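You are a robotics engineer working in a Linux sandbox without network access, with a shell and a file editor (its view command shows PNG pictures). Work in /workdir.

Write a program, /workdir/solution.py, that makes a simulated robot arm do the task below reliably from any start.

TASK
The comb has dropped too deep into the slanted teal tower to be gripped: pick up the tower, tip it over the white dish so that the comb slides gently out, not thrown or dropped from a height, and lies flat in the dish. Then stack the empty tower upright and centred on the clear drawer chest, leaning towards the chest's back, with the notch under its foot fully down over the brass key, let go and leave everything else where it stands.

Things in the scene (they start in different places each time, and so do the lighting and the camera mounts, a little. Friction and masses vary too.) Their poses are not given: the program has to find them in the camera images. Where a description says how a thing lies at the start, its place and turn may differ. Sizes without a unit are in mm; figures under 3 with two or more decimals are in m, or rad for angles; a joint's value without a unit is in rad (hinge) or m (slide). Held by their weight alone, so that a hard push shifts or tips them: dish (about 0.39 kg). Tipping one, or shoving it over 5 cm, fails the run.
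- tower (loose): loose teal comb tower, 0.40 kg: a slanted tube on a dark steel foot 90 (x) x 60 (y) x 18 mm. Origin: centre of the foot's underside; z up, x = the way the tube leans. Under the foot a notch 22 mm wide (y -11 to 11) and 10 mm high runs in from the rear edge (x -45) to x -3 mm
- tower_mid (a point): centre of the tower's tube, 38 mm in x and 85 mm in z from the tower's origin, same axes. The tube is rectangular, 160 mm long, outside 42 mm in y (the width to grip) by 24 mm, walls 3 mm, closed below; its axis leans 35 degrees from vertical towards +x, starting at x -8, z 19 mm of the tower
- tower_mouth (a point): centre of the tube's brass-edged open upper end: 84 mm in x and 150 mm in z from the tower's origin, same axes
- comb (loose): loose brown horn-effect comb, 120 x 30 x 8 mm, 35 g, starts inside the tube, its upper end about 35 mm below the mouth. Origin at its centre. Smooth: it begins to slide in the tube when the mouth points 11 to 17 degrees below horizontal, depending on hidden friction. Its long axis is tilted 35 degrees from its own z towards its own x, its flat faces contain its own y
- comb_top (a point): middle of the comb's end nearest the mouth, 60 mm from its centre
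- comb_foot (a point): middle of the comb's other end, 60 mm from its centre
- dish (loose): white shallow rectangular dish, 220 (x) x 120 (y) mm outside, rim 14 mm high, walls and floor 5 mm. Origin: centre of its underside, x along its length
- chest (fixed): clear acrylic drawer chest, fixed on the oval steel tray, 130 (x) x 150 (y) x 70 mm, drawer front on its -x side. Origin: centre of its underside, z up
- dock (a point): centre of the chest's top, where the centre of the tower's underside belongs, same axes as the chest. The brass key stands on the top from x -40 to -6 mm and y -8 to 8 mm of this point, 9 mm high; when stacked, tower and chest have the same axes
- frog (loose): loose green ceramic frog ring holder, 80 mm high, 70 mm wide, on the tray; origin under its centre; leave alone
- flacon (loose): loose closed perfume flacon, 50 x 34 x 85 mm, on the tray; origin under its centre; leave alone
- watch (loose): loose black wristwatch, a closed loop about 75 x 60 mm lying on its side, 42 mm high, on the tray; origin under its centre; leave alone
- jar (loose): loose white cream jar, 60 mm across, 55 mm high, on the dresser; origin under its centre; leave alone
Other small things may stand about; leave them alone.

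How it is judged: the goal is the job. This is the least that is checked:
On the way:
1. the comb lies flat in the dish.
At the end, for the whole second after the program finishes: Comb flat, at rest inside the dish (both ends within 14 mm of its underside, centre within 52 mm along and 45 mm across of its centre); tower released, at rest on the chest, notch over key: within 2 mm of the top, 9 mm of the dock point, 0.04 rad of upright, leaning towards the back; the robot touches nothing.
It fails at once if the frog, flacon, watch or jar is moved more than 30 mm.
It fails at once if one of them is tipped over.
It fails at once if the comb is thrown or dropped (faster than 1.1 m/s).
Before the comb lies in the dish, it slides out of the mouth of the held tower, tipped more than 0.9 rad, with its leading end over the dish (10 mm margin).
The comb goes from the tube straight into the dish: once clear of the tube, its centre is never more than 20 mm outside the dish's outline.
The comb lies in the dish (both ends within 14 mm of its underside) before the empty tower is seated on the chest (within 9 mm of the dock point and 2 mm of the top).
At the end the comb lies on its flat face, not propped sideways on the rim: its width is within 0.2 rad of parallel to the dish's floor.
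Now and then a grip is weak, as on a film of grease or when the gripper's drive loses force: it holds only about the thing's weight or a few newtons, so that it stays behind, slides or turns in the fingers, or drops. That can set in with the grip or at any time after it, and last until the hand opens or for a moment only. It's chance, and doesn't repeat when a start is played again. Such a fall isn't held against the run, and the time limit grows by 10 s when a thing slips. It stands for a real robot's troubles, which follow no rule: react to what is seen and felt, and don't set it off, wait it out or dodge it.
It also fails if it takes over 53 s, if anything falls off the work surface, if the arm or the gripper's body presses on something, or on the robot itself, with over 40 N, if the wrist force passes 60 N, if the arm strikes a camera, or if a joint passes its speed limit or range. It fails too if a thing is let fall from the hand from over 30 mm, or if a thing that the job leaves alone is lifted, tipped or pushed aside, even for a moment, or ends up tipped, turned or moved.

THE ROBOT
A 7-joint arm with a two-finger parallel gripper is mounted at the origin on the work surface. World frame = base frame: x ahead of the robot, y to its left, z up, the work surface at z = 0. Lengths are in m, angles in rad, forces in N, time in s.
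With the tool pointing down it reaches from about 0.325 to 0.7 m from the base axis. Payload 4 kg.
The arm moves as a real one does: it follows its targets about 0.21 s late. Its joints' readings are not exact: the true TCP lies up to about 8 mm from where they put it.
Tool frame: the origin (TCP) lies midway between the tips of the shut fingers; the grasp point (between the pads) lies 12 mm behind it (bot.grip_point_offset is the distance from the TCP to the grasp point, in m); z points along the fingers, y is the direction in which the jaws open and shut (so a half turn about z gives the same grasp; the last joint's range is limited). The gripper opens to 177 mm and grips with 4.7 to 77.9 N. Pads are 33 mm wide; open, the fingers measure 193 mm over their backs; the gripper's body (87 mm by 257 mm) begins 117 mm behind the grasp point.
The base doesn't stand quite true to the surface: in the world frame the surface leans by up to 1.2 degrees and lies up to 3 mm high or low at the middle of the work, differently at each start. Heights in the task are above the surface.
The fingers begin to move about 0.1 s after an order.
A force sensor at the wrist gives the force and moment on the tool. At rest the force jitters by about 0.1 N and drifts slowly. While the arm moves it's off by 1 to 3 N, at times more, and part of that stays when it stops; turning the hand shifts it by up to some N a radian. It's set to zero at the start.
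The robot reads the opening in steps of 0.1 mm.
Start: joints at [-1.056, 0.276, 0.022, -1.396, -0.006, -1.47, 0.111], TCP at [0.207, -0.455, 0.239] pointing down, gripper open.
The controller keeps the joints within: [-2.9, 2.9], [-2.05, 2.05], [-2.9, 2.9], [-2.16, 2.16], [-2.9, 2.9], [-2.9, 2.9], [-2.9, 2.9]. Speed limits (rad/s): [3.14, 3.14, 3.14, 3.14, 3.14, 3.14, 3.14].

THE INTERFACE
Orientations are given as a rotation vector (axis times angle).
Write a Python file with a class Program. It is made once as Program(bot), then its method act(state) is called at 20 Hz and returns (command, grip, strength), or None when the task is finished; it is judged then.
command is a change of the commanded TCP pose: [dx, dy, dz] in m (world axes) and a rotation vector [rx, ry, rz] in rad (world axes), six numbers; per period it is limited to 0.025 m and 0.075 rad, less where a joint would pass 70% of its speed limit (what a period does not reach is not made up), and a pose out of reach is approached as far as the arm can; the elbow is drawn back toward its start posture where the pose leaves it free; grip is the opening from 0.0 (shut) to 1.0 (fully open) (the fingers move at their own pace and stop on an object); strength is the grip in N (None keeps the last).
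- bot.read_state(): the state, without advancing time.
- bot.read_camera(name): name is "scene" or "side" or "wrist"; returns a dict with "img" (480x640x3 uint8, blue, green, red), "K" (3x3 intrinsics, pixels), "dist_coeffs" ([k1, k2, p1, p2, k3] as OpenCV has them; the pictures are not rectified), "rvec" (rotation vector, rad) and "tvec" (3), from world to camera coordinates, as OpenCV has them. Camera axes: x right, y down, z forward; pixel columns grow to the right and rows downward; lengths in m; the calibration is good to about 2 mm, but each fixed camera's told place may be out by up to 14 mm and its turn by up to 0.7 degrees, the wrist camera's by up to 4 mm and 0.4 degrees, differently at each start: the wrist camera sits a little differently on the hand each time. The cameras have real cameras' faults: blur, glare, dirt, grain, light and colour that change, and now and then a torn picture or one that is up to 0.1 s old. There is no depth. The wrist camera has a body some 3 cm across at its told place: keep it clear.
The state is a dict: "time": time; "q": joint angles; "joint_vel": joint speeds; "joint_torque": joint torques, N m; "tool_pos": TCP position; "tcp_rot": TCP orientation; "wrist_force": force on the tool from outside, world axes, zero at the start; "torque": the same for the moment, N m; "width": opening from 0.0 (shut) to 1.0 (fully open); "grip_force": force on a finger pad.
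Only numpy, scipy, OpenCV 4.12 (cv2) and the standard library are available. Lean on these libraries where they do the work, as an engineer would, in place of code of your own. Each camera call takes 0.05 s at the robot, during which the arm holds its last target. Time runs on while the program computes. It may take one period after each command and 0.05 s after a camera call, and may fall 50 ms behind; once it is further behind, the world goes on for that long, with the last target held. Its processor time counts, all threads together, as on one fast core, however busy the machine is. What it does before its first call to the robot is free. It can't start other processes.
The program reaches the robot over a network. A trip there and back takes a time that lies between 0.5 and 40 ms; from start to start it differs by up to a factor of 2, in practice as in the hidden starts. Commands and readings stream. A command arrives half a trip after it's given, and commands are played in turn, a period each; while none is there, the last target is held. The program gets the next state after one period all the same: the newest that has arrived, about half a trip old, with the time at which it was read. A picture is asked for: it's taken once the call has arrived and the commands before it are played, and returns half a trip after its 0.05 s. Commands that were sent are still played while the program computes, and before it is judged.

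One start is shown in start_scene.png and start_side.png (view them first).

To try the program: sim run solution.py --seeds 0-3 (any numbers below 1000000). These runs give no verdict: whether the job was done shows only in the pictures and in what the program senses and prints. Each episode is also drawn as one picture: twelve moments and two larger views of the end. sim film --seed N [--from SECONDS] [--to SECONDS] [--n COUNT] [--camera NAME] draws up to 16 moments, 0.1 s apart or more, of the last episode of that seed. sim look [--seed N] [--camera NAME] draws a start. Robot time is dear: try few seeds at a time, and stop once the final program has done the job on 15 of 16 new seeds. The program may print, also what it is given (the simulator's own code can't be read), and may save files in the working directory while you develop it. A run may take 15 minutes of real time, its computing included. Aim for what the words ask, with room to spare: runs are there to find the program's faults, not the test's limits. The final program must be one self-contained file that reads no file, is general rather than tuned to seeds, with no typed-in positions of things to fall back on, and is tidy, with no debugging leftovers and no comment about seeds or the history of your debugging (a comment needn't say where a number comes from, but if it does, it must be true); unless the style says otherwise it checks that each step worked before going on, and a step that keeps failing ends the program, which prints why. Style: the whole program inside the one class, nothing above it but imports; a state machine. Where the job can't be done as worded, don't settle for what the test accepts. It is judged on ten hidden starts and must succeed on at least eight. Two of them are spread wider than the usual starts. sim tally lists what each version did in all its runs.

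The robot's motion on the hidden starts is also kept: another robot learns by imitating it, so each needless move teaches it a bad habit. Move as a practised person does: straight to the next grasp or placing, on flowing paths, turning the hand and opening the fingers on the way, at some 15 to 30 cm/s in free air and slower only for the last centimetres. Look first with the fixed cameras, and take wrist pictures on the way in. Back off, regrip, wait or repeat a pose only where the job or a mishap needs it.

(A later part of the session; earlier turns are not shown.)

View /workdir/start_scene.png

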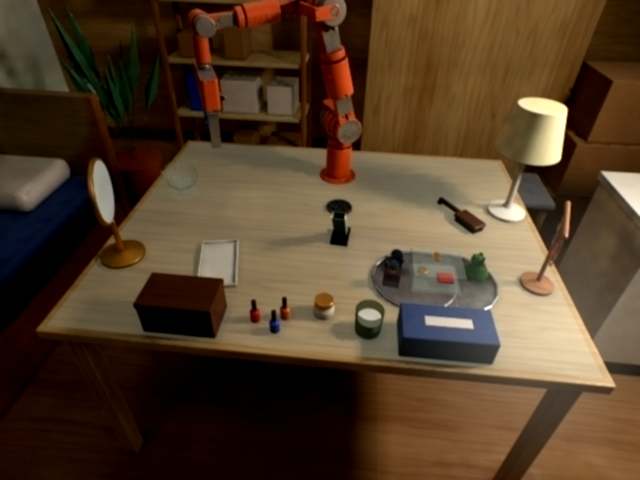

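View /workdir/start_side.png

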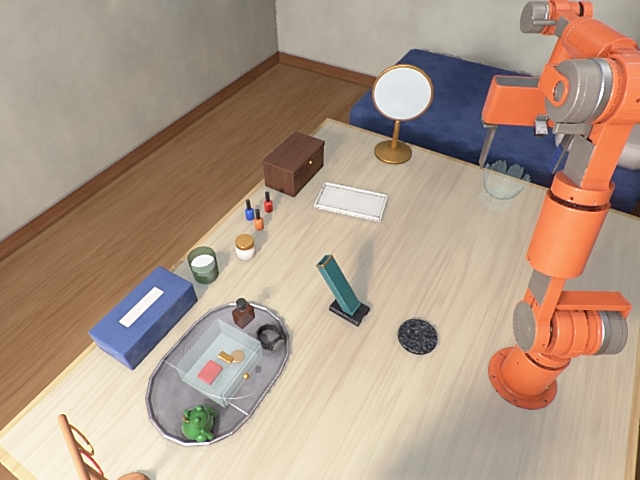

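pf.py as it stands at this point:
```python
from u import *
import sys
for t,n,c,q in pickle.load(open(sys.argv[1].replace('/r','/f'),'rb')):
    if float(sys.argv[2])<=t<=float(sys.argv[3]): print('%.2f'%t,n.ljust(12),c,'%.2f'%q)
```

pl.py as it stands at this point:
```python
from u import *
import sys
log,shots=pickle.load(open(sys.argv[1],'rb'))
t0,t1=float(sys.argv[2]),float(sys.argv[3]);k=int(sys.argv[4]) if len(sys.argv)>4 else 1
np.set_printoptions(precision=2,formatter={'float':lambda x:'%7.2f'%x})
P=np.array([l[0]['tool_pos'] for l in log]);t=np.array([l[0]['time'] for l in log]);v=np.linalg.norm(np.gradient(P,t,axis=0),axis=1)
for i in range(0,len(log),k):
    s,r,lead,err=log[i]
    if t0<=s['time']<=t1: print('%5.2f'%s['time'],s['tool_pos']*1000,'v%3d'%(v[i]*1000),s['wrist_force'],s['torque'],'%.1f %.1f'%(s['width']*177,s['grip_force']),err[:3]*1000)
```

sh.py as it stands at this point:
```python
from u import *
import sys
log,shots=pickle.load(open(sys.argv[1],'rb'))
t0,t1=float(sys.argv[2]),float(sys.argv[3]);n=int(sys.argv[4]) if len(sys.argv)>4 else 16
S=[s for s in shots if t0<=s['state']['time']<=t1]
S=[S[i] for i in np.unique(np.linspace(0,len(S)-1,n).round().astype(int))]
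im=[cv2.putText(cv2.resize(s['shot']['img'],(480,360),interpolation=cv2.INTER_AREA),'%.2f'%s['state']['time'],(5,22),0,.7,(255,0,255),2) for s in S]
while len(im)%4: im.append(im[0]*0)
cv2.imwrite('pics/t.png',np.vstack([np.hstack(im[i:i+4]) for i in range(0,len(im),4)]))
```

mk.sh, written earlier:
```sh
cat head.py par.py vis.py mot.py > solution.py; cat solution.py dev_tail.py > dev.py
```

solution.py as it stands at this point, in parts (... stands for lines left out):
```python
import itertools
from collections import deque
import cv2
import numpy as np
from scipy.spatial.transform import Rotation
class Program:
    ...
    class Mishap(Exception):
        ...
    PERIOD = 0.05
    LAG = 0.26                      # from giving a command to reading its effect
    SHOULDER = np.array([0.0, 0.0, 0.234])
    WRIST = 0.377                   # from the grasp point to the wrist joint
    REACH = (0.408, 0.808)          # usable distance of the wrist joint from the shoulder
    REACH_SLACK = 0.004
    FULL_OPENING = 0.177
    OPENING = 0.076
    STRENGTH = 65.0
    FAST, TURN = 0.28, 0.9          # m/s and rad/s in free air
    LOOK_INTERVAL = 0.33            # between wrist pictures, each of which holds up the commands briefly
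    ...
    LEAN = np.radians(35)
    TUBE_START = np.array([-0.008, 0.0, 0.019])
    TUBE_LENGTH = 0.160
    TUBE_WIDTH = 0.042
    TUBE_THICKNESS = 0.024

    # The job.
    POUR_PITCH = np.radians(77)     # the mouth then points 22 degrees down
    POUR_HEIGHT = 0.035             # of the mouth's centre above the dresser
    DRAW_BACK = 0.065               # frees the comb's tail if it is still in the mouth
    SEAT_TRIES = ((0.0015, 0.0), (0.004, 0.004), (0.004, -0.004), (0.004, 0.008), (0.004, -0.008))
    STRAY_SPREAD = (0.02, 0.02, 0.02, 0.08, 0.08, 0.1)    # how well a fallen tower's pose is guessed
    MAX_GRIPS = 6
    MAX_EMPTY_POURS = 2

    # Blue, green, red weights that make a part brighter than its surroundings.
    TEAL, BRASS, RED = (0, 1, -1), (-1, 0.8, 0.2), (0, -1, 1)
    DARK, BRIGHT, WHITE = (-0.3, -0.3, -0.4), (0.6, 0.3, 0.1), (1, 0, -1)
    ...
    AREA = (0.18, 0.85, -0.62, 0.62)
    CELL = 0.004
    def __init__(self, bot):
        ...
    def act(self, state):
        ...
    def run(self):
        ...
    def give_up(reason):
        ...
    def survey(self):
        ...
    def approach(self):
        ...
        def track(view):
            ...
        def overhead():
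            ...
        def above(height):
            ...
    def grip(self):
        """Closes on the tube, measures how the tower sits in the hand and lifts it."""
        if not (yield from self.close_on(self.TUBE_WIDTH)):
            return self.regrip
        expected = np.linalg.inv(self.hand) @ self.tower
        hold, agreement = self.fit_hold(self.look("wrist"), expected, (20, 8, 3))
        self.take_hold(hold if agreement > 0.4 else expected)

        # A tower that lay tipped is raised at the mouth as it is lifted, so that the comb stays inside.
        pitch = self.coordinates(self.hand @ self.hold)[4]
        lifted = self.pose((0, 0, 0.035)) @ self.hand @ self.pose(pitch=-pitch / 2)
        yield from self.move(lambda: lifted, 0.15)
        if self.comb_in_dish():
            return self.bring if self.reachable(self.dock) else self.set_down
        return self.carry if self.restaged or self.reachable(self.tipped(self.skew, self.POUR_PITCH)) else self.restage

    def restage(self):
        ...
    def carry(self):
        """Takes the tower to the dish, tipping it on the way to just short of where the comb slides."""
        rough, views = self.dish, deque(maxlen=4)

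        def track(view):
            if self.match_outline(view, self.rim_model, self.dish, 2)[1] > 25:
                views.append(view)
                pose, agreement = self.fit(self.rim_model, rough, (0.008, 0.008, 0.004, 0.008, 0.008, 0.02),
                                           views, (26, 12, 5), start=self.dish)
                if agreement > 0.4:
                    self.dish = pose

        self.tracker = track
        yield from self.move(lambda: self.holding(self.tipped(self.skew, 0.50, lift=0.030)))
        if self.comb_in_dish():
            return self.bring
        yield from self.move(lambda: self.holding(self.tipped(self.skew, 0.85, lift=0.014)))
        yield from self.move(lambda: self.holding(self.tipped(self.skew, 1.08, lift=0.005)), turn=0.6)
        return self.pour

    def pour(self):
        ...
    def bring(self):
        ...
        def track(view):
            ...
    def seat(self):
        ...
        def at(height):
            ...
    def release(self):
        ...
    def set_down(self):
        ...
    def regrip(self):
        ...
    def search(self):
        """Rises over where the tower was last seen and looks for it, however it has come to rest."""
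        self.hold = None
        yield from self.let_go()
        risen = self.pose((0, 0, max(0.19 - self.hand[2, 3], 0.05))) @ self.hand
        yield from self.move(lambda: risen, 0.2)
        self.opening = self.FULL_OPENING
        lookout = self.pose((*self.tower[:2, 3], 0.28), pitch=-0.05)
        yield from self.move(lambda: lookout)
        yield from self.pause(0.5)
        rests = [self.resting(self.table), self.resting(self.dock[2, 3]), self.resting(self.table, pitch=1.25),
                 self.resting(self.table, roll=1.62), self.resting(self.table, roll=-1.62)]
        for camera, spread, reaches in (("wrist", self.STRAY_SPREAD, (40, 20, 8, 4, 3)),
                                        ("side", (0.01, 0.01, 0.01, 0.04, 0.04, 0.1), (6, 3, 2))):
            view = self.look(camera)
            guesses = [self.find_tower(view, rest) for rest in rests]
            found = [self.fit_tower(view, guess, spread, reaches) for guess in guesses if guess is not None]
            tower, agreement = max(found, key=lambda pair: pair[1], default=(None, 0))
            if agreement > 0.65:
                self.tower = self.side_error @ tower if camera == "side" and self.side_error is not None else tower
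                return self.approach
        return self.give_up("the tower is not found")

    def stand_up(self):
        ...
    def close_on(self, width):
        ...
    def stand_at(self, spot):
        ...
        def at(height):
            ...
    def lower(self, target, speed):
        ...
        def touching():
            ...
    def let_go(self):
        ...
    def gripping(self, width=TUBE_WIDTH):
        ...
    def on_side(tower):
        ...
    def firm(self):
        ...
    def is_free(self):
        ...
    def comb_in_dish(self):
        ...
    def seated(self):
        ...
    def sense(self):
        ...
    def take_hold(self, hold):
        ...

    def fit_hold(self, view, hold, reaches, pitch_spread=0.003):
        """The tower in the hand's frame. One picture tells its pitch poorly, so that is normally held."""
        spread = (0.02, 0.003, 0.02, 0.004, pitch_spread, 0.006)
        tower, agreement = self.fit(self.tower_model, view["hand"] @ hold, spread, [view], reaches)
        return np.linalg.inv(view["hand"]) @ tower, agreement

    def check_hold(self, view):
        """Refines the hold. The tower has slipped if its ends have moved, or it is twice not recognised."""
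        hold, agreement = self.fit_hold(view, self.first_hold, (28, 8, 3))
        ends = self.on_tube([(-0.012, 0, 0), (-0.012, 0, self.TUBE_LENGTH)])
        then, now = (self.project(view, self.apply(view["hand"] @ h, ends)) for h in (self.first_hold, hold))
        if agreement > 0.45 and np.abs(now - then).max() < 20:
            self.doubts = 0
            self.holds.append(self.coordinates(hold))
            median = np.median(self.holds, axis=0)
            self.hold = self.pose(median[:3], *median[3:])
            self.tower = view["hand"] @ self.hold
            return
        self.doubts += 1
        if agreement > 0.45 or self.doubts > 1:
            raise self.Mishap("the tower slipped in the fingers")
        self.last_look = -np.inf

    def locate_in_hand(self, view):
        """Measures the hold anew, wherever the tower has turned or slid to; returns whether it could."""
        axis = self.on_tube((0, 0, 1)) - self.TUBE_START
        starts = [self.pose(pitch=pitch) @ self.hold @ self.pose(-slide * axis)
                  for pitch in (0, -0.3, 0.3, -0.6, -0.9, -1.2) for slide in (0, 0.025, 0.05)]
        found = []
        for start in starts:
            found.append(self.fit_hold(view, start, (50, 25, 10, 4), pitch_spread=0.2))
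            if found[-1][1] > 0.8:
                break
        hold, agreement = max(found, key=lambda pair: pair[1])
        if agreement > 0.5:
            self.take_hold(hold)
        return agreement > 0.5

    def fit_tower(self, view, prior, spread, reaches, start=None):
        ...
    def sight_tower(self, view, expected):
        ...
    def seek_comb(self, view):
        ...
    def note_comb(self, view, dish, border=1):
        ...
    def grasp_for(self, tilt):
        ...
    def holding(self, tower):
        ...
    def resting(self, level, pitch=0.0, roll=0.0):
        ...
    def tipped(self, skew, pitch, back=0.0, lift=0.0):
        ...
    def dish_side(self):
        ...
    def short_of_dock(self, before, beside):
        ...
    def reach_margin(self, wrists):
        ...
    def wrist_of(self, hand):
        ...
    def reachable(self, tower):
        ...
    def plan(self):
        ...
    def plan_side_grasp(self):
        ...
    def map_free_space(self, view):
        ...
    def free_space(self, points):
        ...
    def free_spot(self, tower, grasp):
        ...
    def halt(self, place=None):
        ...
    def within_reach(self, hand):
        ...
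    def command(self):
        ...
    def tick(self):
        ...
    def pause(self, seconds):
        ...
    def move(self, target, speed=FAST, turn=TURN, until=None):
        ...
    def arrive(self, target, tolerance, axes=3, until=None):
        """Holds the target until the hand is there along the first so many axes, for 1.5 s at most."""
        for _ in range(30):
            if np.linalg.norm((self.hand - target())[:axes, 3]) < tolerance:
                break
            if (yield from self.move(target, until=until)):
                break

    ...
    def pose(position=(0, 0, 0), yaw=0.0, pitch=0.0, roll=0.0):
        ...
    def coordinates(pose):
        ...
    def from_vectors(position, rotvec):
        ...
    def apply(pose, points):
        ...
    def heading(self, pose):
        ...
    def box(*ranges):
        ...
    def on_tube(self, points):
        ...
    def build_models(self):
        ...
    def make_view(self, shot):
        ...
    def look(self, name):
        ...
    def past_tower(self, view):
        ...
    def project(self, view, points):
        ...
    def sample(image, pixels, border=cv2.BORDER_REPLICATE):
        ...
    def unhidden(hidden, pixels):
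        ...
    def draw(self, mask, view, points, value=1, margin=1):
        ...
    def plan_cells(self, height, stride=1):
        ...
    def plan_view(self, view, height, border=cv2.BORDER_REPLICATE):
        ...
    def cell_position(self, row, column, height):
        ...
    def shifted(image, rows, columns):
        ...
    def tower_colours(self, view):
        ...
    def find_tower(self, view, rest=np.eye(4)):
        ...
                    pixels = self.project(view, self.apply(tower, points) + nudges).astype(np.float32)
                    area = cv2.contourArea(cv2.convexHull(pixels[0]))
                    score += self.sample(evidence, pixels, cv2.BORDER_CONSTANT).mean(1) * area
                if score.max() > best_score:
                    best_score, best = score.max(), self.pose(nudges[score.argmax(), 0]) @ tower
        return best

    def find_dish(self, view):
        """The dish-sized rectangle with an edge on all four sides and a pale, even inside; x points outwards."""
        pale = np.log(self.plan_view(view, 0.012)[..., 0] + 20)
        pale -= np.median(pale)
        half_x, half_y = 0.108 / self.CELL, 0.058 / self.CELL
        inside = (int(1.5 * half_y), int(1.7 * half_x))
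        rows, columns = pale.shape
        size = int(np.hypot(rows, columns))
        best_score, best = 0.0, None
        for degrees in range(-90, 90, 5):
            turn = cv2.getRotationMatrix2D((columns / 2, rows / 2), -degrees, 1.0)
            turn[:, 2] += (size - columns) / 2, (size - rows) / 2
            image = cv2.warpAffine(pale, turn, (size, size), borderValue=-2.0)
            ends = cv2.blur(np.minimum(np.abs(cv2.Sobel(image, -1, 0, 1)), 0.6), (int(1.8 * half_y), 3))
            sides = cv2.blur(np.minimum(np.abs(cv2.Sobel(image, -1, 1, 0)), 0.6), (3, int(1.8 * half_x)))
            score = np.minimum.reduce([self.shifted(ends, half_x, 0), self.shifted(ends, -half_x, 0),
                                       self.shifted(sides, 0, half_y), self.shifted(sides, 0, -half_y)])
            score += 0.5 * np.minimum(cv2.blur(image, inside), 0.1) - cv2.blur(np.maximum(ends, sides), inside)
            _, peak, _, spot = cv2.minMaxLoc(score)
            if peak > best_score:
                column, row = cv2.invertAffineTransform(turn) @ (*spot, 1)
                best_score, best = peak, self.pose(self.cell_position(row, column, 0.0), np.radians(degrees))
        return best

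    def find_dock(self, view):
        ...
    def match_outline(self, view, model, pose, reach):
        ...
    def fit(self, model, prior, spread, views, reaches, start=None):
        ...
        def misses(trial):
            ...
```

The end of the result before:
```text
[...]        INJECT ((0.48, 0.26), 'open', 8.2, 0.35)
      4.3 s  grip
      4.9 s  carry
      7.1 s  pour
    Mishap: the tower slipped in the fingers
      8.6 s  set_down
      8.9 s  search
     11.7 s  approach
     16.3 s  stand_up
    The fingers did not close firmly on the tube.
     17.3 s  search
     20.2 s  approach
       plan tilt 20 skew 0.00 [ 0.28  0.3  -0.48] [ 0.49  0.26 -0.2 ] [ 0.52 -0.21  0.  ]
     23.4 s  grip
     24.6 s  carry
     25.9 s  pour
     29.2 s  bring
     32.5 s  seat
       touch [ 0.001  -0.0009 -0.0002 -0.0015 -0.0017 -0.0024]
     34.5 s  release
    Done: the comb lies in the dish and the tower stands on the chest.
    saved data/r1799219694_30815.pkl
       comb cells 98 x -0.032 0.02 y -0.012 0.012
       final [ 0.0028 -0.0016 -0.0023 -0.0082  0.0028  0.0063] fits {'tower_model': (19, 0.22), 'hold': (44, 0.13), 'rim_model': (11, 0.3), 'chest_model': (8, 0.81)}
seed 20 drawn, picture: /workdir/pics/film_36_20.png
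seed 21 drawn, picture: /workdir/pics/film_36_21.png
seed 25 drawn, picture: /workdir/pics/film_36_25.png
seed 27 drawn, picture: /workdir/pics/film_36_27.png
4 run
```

```bash
cd /workdir; python3 pf.py data/r1799219639_30810.pkl 4.3 7 | grep -v rim; python3 pl.py data/r1799219639_30810.pkl 4.6 5.6; python3 pf.py data/r1799219712_30811.pkl 20.5 22.1 | head -8;python3 pl.py data/r1799219712_30811.pkl 21 22 2;  python3 pf.py data/r1799219694_30815.pkl 9 24;  python3 sh.py data/r1799219694_30815.pkl 8 24 20
```

View /workdir/pics/t.png

```text
4.58 hold         [ 0.0195  0.0004  0.0588  0.0001 -0.2802 -0.001 ] 0.94
4.92 hold         [ 0.0195  0.0002  0.0589 -0.0008 -0.2806 -0.0014] 0.96
5.28 hold         [ 0.0237 -0.0001  0.0603  0.0019 -0.2789 -0.0031] 0.75
5.58 hold         [ 0.0209  0.0002  0.0618 -0.001  -0.2489 -0.0007] 0.95
5.58 hold         [ 0.0209  0.0002  0.0617 -0.0011 -0.2482 -0.0007] 0.96
6.89 tower_model  [ 0.4706 -0.0374  0.0037  0.2742  0.0257 -0.0002] 0.79
6.89 tower_model  [ 0.4704 -0.0375  0.0034  0.2735  0.0277 -0.0007] 0.80
 4.67 [ 516.93    5.45   51.38] v  6 [  -1.01    1.40   -0.42] [   0.12    0.49    0.01] 41.6 65.0 [  -0.85    0.22    1.83]
 4.72 [ 517.17    5.31   51.38] v  5 [  -0.92    1.49   -1.36] [   0.09    0.52    0.01] 41.6 65.0 [  -0.92    0.17    1.92]
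 4.78 [ 517.40    5.12   51.43] v  7 [  -0.51    1.28   -2.71] [  -0.02    0.51   -0.02] 41.6 65.0 [  -0.96    0.13    1.99]
 4.83 [ 517.61    4.80   51.60] v 11 [  -0.09    0.71   -5.24] [  -0.18    0.43   -0.02] 41.6 65.0 [  -0.96    0.10    2.02]
 4.88 [ 518.03    4.41   52.13] v 15 [  -0.03    1.12   -4.85] [  -0.17    0.41   -0.02] 41.6 65.0 [  -0.96    0.07    2.02]
 4.92 [ 518.02    4.00   52.81] v 25 [   0.25    1.39   -4.85] [  -0.17    0.37   -0.02] 41.6 65.0 [  -0.96    0.06    2.02]
 5.03 [ 517.04    2.52   57.10] v 58 [  -0.32    0.06   -4.31] [  -0.28    0.50   -0.03] 41.6 65.0 [  -0.96   -0.04    2.02]
 5.08 [ 517.27    2.32   60.40] v 69 [   0.43    0.70   -4.68] [  -0.23    0.39   -0.03] 41.6 65.0 [  -0.96   -0.06    2.02]
 5.12 [ 516.93    2.65   64.06] v 81 [   0.40    1.93   -4.78] [  -0.09    0.40    0.00] 41.6 65.0 [  -0.96   -0.06    2.02]
 5.17 [ 516.14    2.32   68.45] v 91 [   0.41    1.22   -3.68] [  -0.12    0.36    0.00] 41.7 34.5 [  -0.96   -0.06    2.02]
 5.22 [ 514.24    1.41   72.67] v 98 [  -0.31    0.65   -4.53] [  -0.11    0.41    0.00] 41.6 65.0 [  -0.96   -0.06    2.02]
 5.28 [ 511.66   -0.33   76.85] v112 [  -0.00    3.05   -5.51] [   0.17    0.35    0.06] 41.6 65.0 [  -0.96   -0.06    2.02]
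 5.38 [ 503.37  -11.43   83.63] v135 [  -1.31    0.85   -2.95] [  -0.17    0.43   -0.00] 41.6 65.0 [  -0.96   -0.06    2.02]
 5.43 [ 499.88  -16.78   85.45] v123 [  -0.64    1.61   -2.73] [  -0.12    0.44   -0.02] 41.6 65.0 [  -0.96   -0.06    2.02]
 5.48 [ 497.27  -21.74   86.71] v101 [   0.09    1.18   -3.93] [  -0.25    0.37   -0.05] 41.6 65.0 [  -0.96   -0.06    2.02]
 5.53 [ 495.24  -25.52   87.63] v 72 [  -0.95    1.04   -3.96] [  -0.20    0.39   -0.04] 41.6 65.0 [  -0.96   -0.06    2.02]
 5.58 [ 493.89  -27.97   88.20] v 39 [  -0.83   -0.79   -4.24] [  -0.37    0.42   -0.06] 41.6 65.0 [  -0.96   -0.06    2.02]
20.85 hold         [ 0.0148  0.0005  0.0621  0.0017 -0.095   0.0016] 0.50
21.21 hold         [ 0.0146  0.0006  0.0622  0.0015 -0.0941  0.0015] 0.45
21.57 hold         [ 0.0147  0.0005  0.0619  0.0019 -0.0947  0.0014] 0.42
21.68 hold         [ 0.0146  0.0005  0.0621  0.0021 -0.094   0.0014] 0.43
21.99 hold         [ 0.0188  0.0002  0.059   0.0045 -0.1416  0.0012] 0.65
21.99 hold         [ 0.0352 -0.0002  0.0867  0.0004 -0.0522  0.0022] 0.31
21.99 hold         [ 0.0301  0.0007  0.0657 -0.0008  0.0051  0.0015] 0.37
21.99 hold         [0.0204 0.0004 0.0702 0.0013 0.1269 0.0001] 0.40
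21.01 [ 369.60  204.66   67.04] v 15 [   0.99   -2.99   -2.21] [   0.39   -2.20    0.07] 41.6 65.0 [  -2.13   -1.10    1.65]
21.11 [ 370.18  204.81   68.74] v 18 [   1.36   -2.58   -1.92] [   0.40   -2.19    0.08] 41.6 65.0 [  -2.13   -1.10    1.65]
21.21 [ 370.78  205.03   70.38] v 16 [   0.73   -2.72   -2.27] [   0.40   -2.21    0.07] 41.6 65.0 [  -2.13   -1.10    1.65]
21.37 [ 371.59  205.22   72.40] v 11 [   0.64   -2.83   -2.28] [   0.41   -2.23    0.08] 41.6 65.0 [  -2.13   -1.10    1.65]
21.47 [ 371.96  205.30   73.35] v  8 [   0.91   -2.24   -2.63] [   0.41   -2.22    0.07] 41.6 65.0 [  -2.13   -1.10    1.65]
21.57 [ 372.19  205.35   73.90] v  4 [   1.18   -2.45   -2.32] [   0.42   -2.23    0.07] 41.6 65.0 [  -2.13   -1.10    1.65]
21.79 [ 371.83  205.11   74.36] v 11 [   1.03   -2.82   -1.63] [   0.39   -2.14    0.08] 41.6 65.0 [  -2.13   -1.10    1.65]
21.89 [ 370.77  203.97   74.35] v 13 [   0.75   -2.78   -1.89] [   0.41   -2.21    0.09] 41.6 65.0 [  -2.13   -1.21    1.65]
21.99 [ 370.32  203.25   73.67] v  8 [   1.09   -3.08   -1.99] [   0.42   -2.25    0.08] 41.6 65.0 [  -2.13   -1.53    1.60]
11.73 tower_model  [ 0.3018  0.2911 -0.0042 -0.1964 -0.0174  0.0201] 0.22
11.73 tower_model  [ 0.309   0.2906  0.0367 -0.2575 -0.1014 -0.0512] 0.25
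11.73 tower_model  [ 0.2773  0.3023  0.0348 -0.4507  1.1672 -0.0181] 0.87
11.73 side_on_model [ 0.28    0.3145  0.0313  0.5333 -0.445   1.7837] 0.41
11.73 side_on_model [ 0.4463  0.2502  0.08    1.7805 -0.344  -1.7078] 0.97
12.07 side_on_model [ 0.4463  0.25    0.0817  1.7827 -0.3461 -1.7185] 0.78
12.43 side_on_model [ 0.4447  0.2477  0.0676  1.7706 -0.4296 -1.728 ] 0.58
12.78 side_on_model [ 0.4299  0.251   0.0745  1.7728 -0.4834 -1.7733] 0.45
13.13 side_on_model [ 0.4205  0.2515  0.081   1.7655 -0.5345 -1.7903] 0.44
13.49 side_on_model [ 0.4118  0.2529  0.0899  1.7374 -0.5766 -1.7277] 0.42
13.84 side_on_model [ 0.398   0.2719  0.0881  1.7359 -0.2218 -1.6071] 0.43
14.20 side_on_model [ 0.4308  0.2576  0.0644  1.8506 -0.3896 -1.7651] 0.12
14.55 side_on_model [ 0.4382  0.2506  0.0759  1.7637 -0.407  -1.7166] 0.36
20.16 tower_model  [ 0.4     0.2437 -0.0005  2.7036  0.2059  0.0852] 0.42
20.16 tower_model  [ 0.3012  0.2935  0.0393 -0.3672  0.0763 -0.0784] 0.36
20.16 tower_model  [ 0.277   0.3046  0.0425 -0.4791  1.2423 -0.0423] 0.92
20.16 side_on_model [ 0.2908  0.3192  0.0793  0.473  -0.2659  1.8628] 0.56
20.16 side_on_model [ 0.2765  0.2868  0.0735 -1.3805  0.3872 -1.4581] 0.58
20.96 tower_model  [ 0.2746  0.3036  0.0388 -0.5163  1.2488 -0.0852] 0.86
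21.32 tower_model  [ 0.2724  0.3042  0.039  -0.4974  1.2583 -0.0618] 0.89
21.67 tower_model  [ 0.269   0.3062  0.0374 -0.4134  1.242   0.0317] 0.95
22.02 tower_model  [ 0.272   0.3059  0.0413 -0.4133  1.2075  0.0226] 0.94
22.38 tower_model  [ 0.2724  0.3062  0.0416 -0.4034  1.1988  0.0291] 0.93
22.73 tower_model  [ 0.2733  0.306   0.0431 -0.4107  1.214   0.0213] 0.97
23.73 hold         [ 0.0236  0.0028  0.0551 -0.0056 -0.3448  0.0132] 0.86
```

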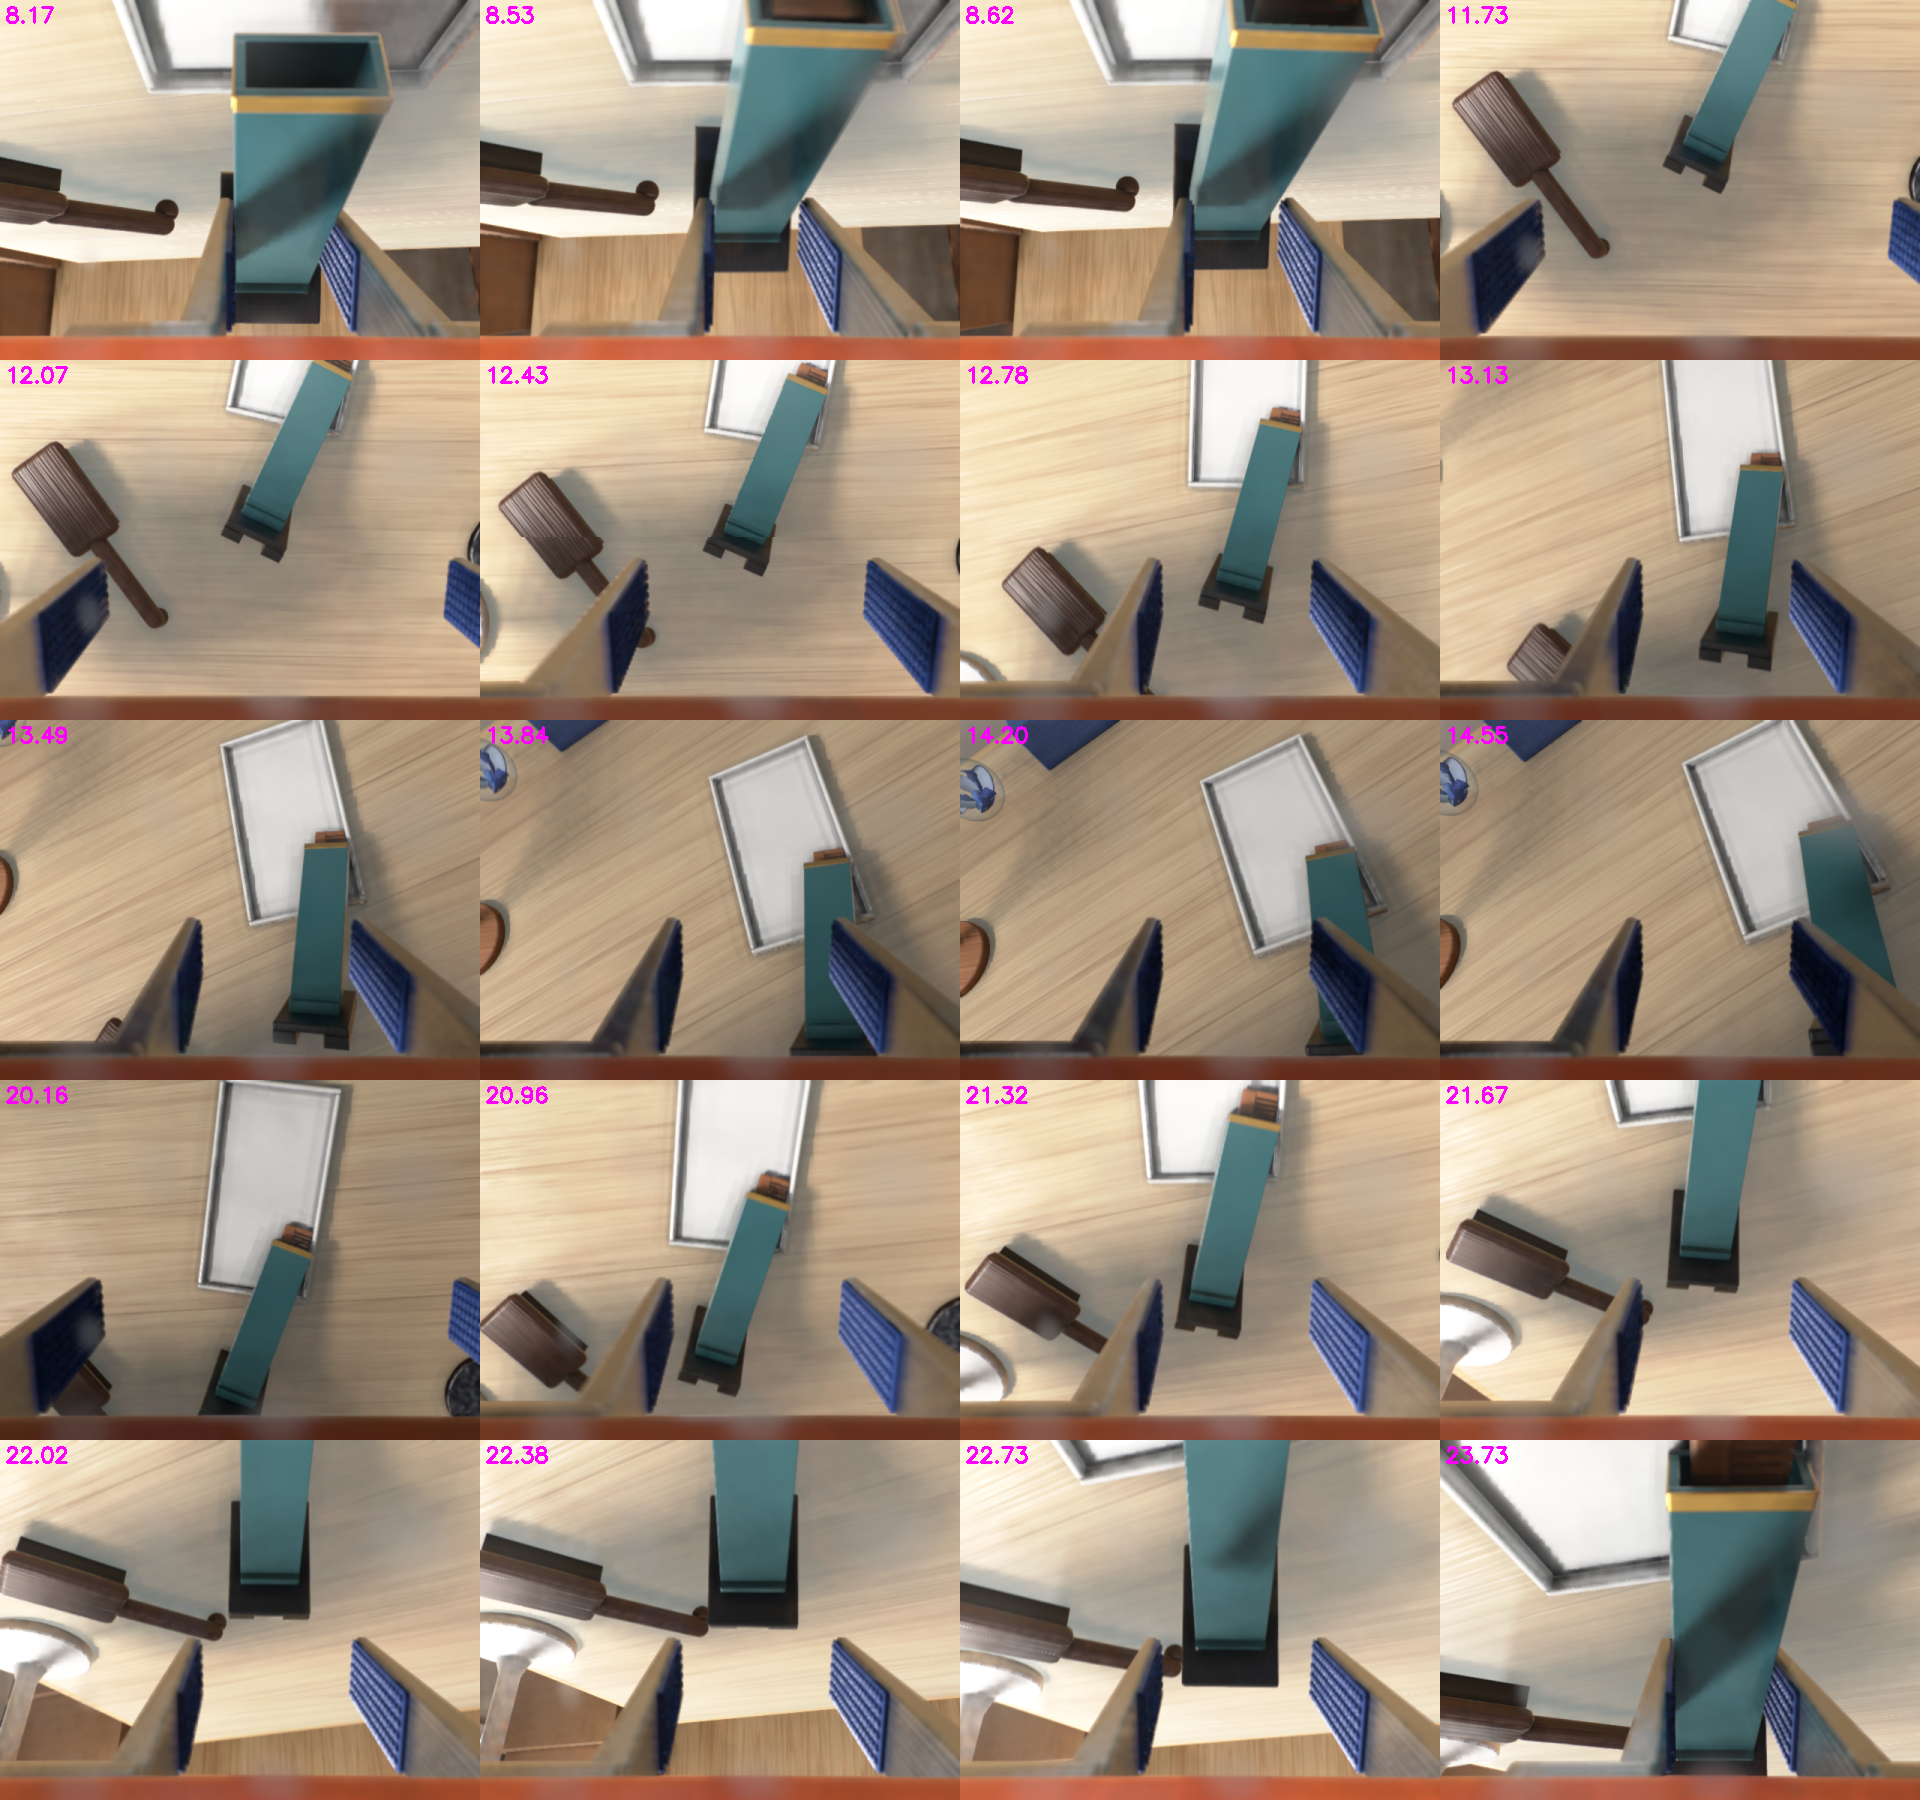

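```bash
cd /workdir; cat > e1.py <<'E'
exec(open('ed.py').read())
B("    def check_hold(","    def locate_in_hand",'''    def check_hold(self, view):
        """Refines the hold. One small shift is taken in stride; any other, or a tower twice unseen, is a slip."""
        def moved(hold):
            ends = self.on_tube([(-0.012, 0, 0), (-0.012, 0, self.TUBE_LENGTH)])
            then, now = (self.project(view, self.apply(view["hand"] @ h, ends)) for h in (self.first_hold, hold))
            return np.abs(now - then).max()

        hold, agreement = self.fit_hold(view, self.first_hold, (28, 8, 3))
        if agreement > 0.45 and moved(hold) < 20:
            self.doubts = 0
            self.holds.append(self.coordinates(hold))
            median = np.median(self.holds, axis=0)
            self.hold = self.pose(median[:3], *median[3:])
            self.tower = view["hand"] @ self.hold
            return
        self.last_look = -np.inf
        self.doubts += 1
        hold, agreement = self.fit_hold(view, self.first_hold, (40, 15, 6, 3), pitch_spread=0.1)
        if agreement > 0.55 and moved(hold) < 45 and self.firm() and not self.shifted_in_hand:
            self.take_hold(hold)
            self.shifted_in_hand = True
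        elif agreement > 0.55 and moved(hold) >= 20 or self.doubts > 1:
            raise self.Mishap("the tower slipped in the fingers")

''')
R('''        self.take_hold(hold if agreement > 0.4 else expected)
''','''        self.take_hold(hold if agreement > 0.4 else expected)
        self.shifted_in_hand = False
''')
R('''        if self.comb_in_dish():
            return self.bring if''','''        if self.has_poured and not self.comb_in_dish() and pitch < 0.3:
            self.seek_comb(self.look("scene"))
        if self.comb_in_dish():
            return self.bring if''')
R("SEAT_TRIES = ((0.0015, 0.0)","SEAT_TRIES = ((0.0005, 0.0)")
R('''            if np.linalg.norm((self.hand - target())[:axes, 3]) < tolerance:''','''            miss = self.coordinates(self.hand) - self.coordinates(target())
            if np.linalg.norm(miss[:axes]) < tolerance and np.linalg.norm(miss[3:]) < 0.02 + 2 * tolerance:''')
R("lookout = self.pose((*self.tower[:2, 3], 0.28), pitch=-0.05)","lookout = self.pose((*self.apply(self.tower, self.on_tube((0, 0, 0.07)))[:2], 0.28), pitch=-0.15)")
B("        rests = [self.resting(self.table)","        return self.give_up(\"the tower is not found",'''        for camera, spread, reaches in (("wrist", self.STRAY_SPREAD, (40, 20, 8, 4, 3)),
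                                        ("side", (0.01, 0.01, 0.01, 0.04, 0.04, 0.1), (6, 3, 2))):
            tower = self.find_stray_tower(self.look(camera), spread, reaches)
            if tower is not None:
                self.tower = self.side_error @ tower if camera == "side" and self.side_error is not None else tower
                return self.approach
''')
R("    def find_dish(",'''    def find_stray_tower(self, view, spread, reaches):
        """Tries each way of resting: on the dresser, on the chest, on the mouth and on either side."""
        rests = [self.resting(self.table), self.resting(self.dock[2, 3]), self.resting(self.table, pitch=1.25),
                 self.resting(self.table, roll=1.62), self.resting(self.table, roll=-1.62)]
        best_agreement, best = 0.65, None
        for rest in rests:
            guess = self.find_tower(view, rest)
            if guess is None:
                continue
            tower, agreement = self.fit_tower(view, guess, spread, reaches)
            rests_so = abs(tower[2, 3] - guess[2, 3]) < 0.02 and tower[2, :3] @ guess[2, :3] > 0.97
            foot_in_view = self.unhidden(view["hidden"], self.project(view, self.apply(tower, self.foot))).mean() > 0.4
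            if rests_so and foot_in_view and agreement > best_agreement:
                best_agreement, best = agreement, tower
        return best

    def find_dish(''')
W()
E
python3 e1.py; rm data/r* data/f*; cp inj.py i1.py; echo "SC=[((.54,.23),'open',11.3,.45),((.5,-.22),'open',11.6,.45),((.55,-.19),'open',11.85,.5),((.48,.26),'weak',12.9,99)]" >> i1.py; sed -i 's/.0432/.0445/' i1.py; sh mk.sh i1.py; sim run dev.py --seeds 20,21,25,27 | tee o.txt
```

```text
seed 20: ran (26.27 s, 0.38 s of it while the program computed)
  peaks (forces smoothed over 0.04 s; joint_speed as a share of its limit): {'wrist_N': 5.59, 'joint_speed': 0.25}
  printed:
      0.0 s  survey
      0.0 s  approach
       plan tilt 12 skew -0.24 [ 0.47 -0.    0.04] [0.54 0.23 0.35] [ 0.59 -0.34 -0.05]
       INJECT ((0.54, 0.23), 'open', 11.3, 0.45)
      4.2 s  grip
    Mishap: the grip gave way
      4.9 s  set_down
      5.1 s  regrip
      5.5 s  approach
       plan tilt 10 skew -0.08 [0.45 0.01 0.04] [0.52 0.24 0.35] [ 0.58 -0.33 -0.05]
      6.0 s  grip
      6.7 s  carry
      8.6 s  pour
    Mishap: the tower slipped in the fingers
     11.9 s  set_down
     12.2 s  search
     14.7 s  approach
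       plan tilt -2 skew -0.48 [0.3  0.18 0.56] [0.53 0.24 0.36] [ 0.58 -0.33 -0.05]
     17.5 s  grip
     18.2 s  bring
     21.7 s  seat
       touch [ 0.      0.     -0.0007 -0.0005  0.0021  0.0008]
     23.6 s  release
    Done: the comb lies in the dish and the tower stands on the chest.
    saved data/r1799219965_12463.pkl
       comb cells 136 x -0.012 0.048 y -0.02 0.012
       final [-0.0014  0.0005 -0.0017 -0.0109  0.0066  0.0018] fits {'tower_model': (18, 0.17), 'hold': (37, 0.2), 'rim_model': (5, 0.56), 'chest_model': (6, 0.95)}
seed 21: ran (24.14 s, 0.38 s of it while the program computed)
  peaks (forces smoothed over 0.04 s; joint_speed as a share of its limit): {'wrist_N': 8.63, 'joint_speed': 0.24}
  printed:
      0.0 s  survey
      0.0 s  approach
       plan tilt 16 skew 0.00 [ 0.48 -0.    0.42] [ 0.5  -0.22 -0.26] [ 0.53  0.31 -0.03]
       INJECT ((0.5, -0.22), 'open', 11.6, 0.45)
      4.2 s  grip
      4.9 s  carry
      6.9 s  pour
     10.2 s  bring
    Mishap: the tower slipped in the fingers
     12.1 s  set_down
     12.3 s  search
     13.9 s  approach
       plan tilt -0 skew 0.00 [ 0.37  0.07 -0.07] [ 0.52 -0.22 -0.27] [ 0.54  0.31 -0.03]
     16.4 s  grip
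     17.1 s  bring
     19.4 s  seat
       touch [ 0.0009 -0.0008 -0.0011 -0.0005 -0.0001 -0.0002]
     21.4 s  release
    Done: the comb lies in the dish and the tower stands on the chest.
    saved data/r1799219933_12468.pkl
       comb cells 158 x -0.028 0.048 y -0.016 0.016
       final [ 0.0007 -0.0011 -0.0018 -0.0042 -0.0003 -0.0033] fits {'tower_model': (15, 0.11), 'hold': (38, 0.04), 'rim_model': (4, 0.69), 'chest_model': (8, 0.88)}
seed 25: ran (25.7 s, 0.39 s of it while the program computed)
  peaks (forces smoothed over 0.04 s; joint_speed as a share of its limit): {'wrist_N': 7.7, 'joint_speed': 0.44}
  printed:
      0.0 s  survey
      0.0 s  approach
       plan tilt 20 skew 0.00 [0.52 0.04 0.34] [ 0.55 -0.19  0.2 ] [ 0.5   0.32 -0.11]
       INJECT ((0.55, -0.19), 'open', 11.85, 0.5)
      4.4 s  grip
      5.0 s  carry
      7.3 s  pour
     10.6 s  bring
    Mishap: the tower slipped in the fingers
     12.3 s  set_down
     12.6 s  search
     14.3 s  approach
       plan tilt -0 skew 0.00 [0.32 0.01 0.67] [ 0.55 -0.19  0.2 ] [ 0.5   0.32 -0.11]
     17.2 s  grip
     17.9 s  bring
     20.7 s  seat
       touch [ 0.001   0.0004 -0.003   0.0038 -0.0009  0.001 ]
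     23.1 s  release
    Done: the comb lies in the dish and the tower stands on the chest.
    saved data/r1799219926_12467.pkl
       comb cells 213 x -0.056 0.048 y -0.012 0.016
       final [ 0.0011  0.0004 -0.0033  0.0038  0.0048 -0.0048] fits {'tower_model': (16, 0.13), 'hold': (40, 0.12), 'rim_model': (5, 0.74), 'chest_model': (9, 0.92)}
seed 27: ran (18.54 s, 0.14 s of it while the program computed)
  peaks (forces smoothed over 0.04 s; joint_speed as a share of its limit): {'wrist_N': 10.35, 'joint_speed': 0.28}
  printed:
      0.0 s  survey
      0.0 s  approach
       plan tilt 8 skew 0.00 [0.43 0.04 0.23] [ 0.48  0.26 -0.22] [ 0.51 -0.21  0.  ]
       INJECT ((0.48, 0.26), 'weak', 12.9, 99)
      4.3 s  grip
      5.0 s  carry
      7.1 s  pour
     10.5 s  bring
     13.9 s  seat
       touch [ 0.0011 -0.0009 -0.0003 -0.0059 -0.0015  0.0001]
     15.9 s  release
    Done: the comb lies in the dish and the tower stands on the chest.
    saved data/r1799219913_12472.pkl
       comb cells 120 x -0.02 0.048 y -0.012 0.016
       final [ 0.0022 -0.0018 -0.0036 -0.0098  0.0026  0.0032] fits {'tower_model': (7, 0.76), 'hold': (32, 0.59), 'rim_model': (7, 0.33), 'chest_model': (6, 0.72)}
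seed 20 drawn, picture: /workdir/pics/film_40_20.png
seed 21 drawn, picture: /workdir/pics/film_40_21.png
seed 25 drawn, picture: /workdir/pics/film_40_25.png
seed 27 drawn, picture: /workdir/pics/film_40_27.png
4 run
```

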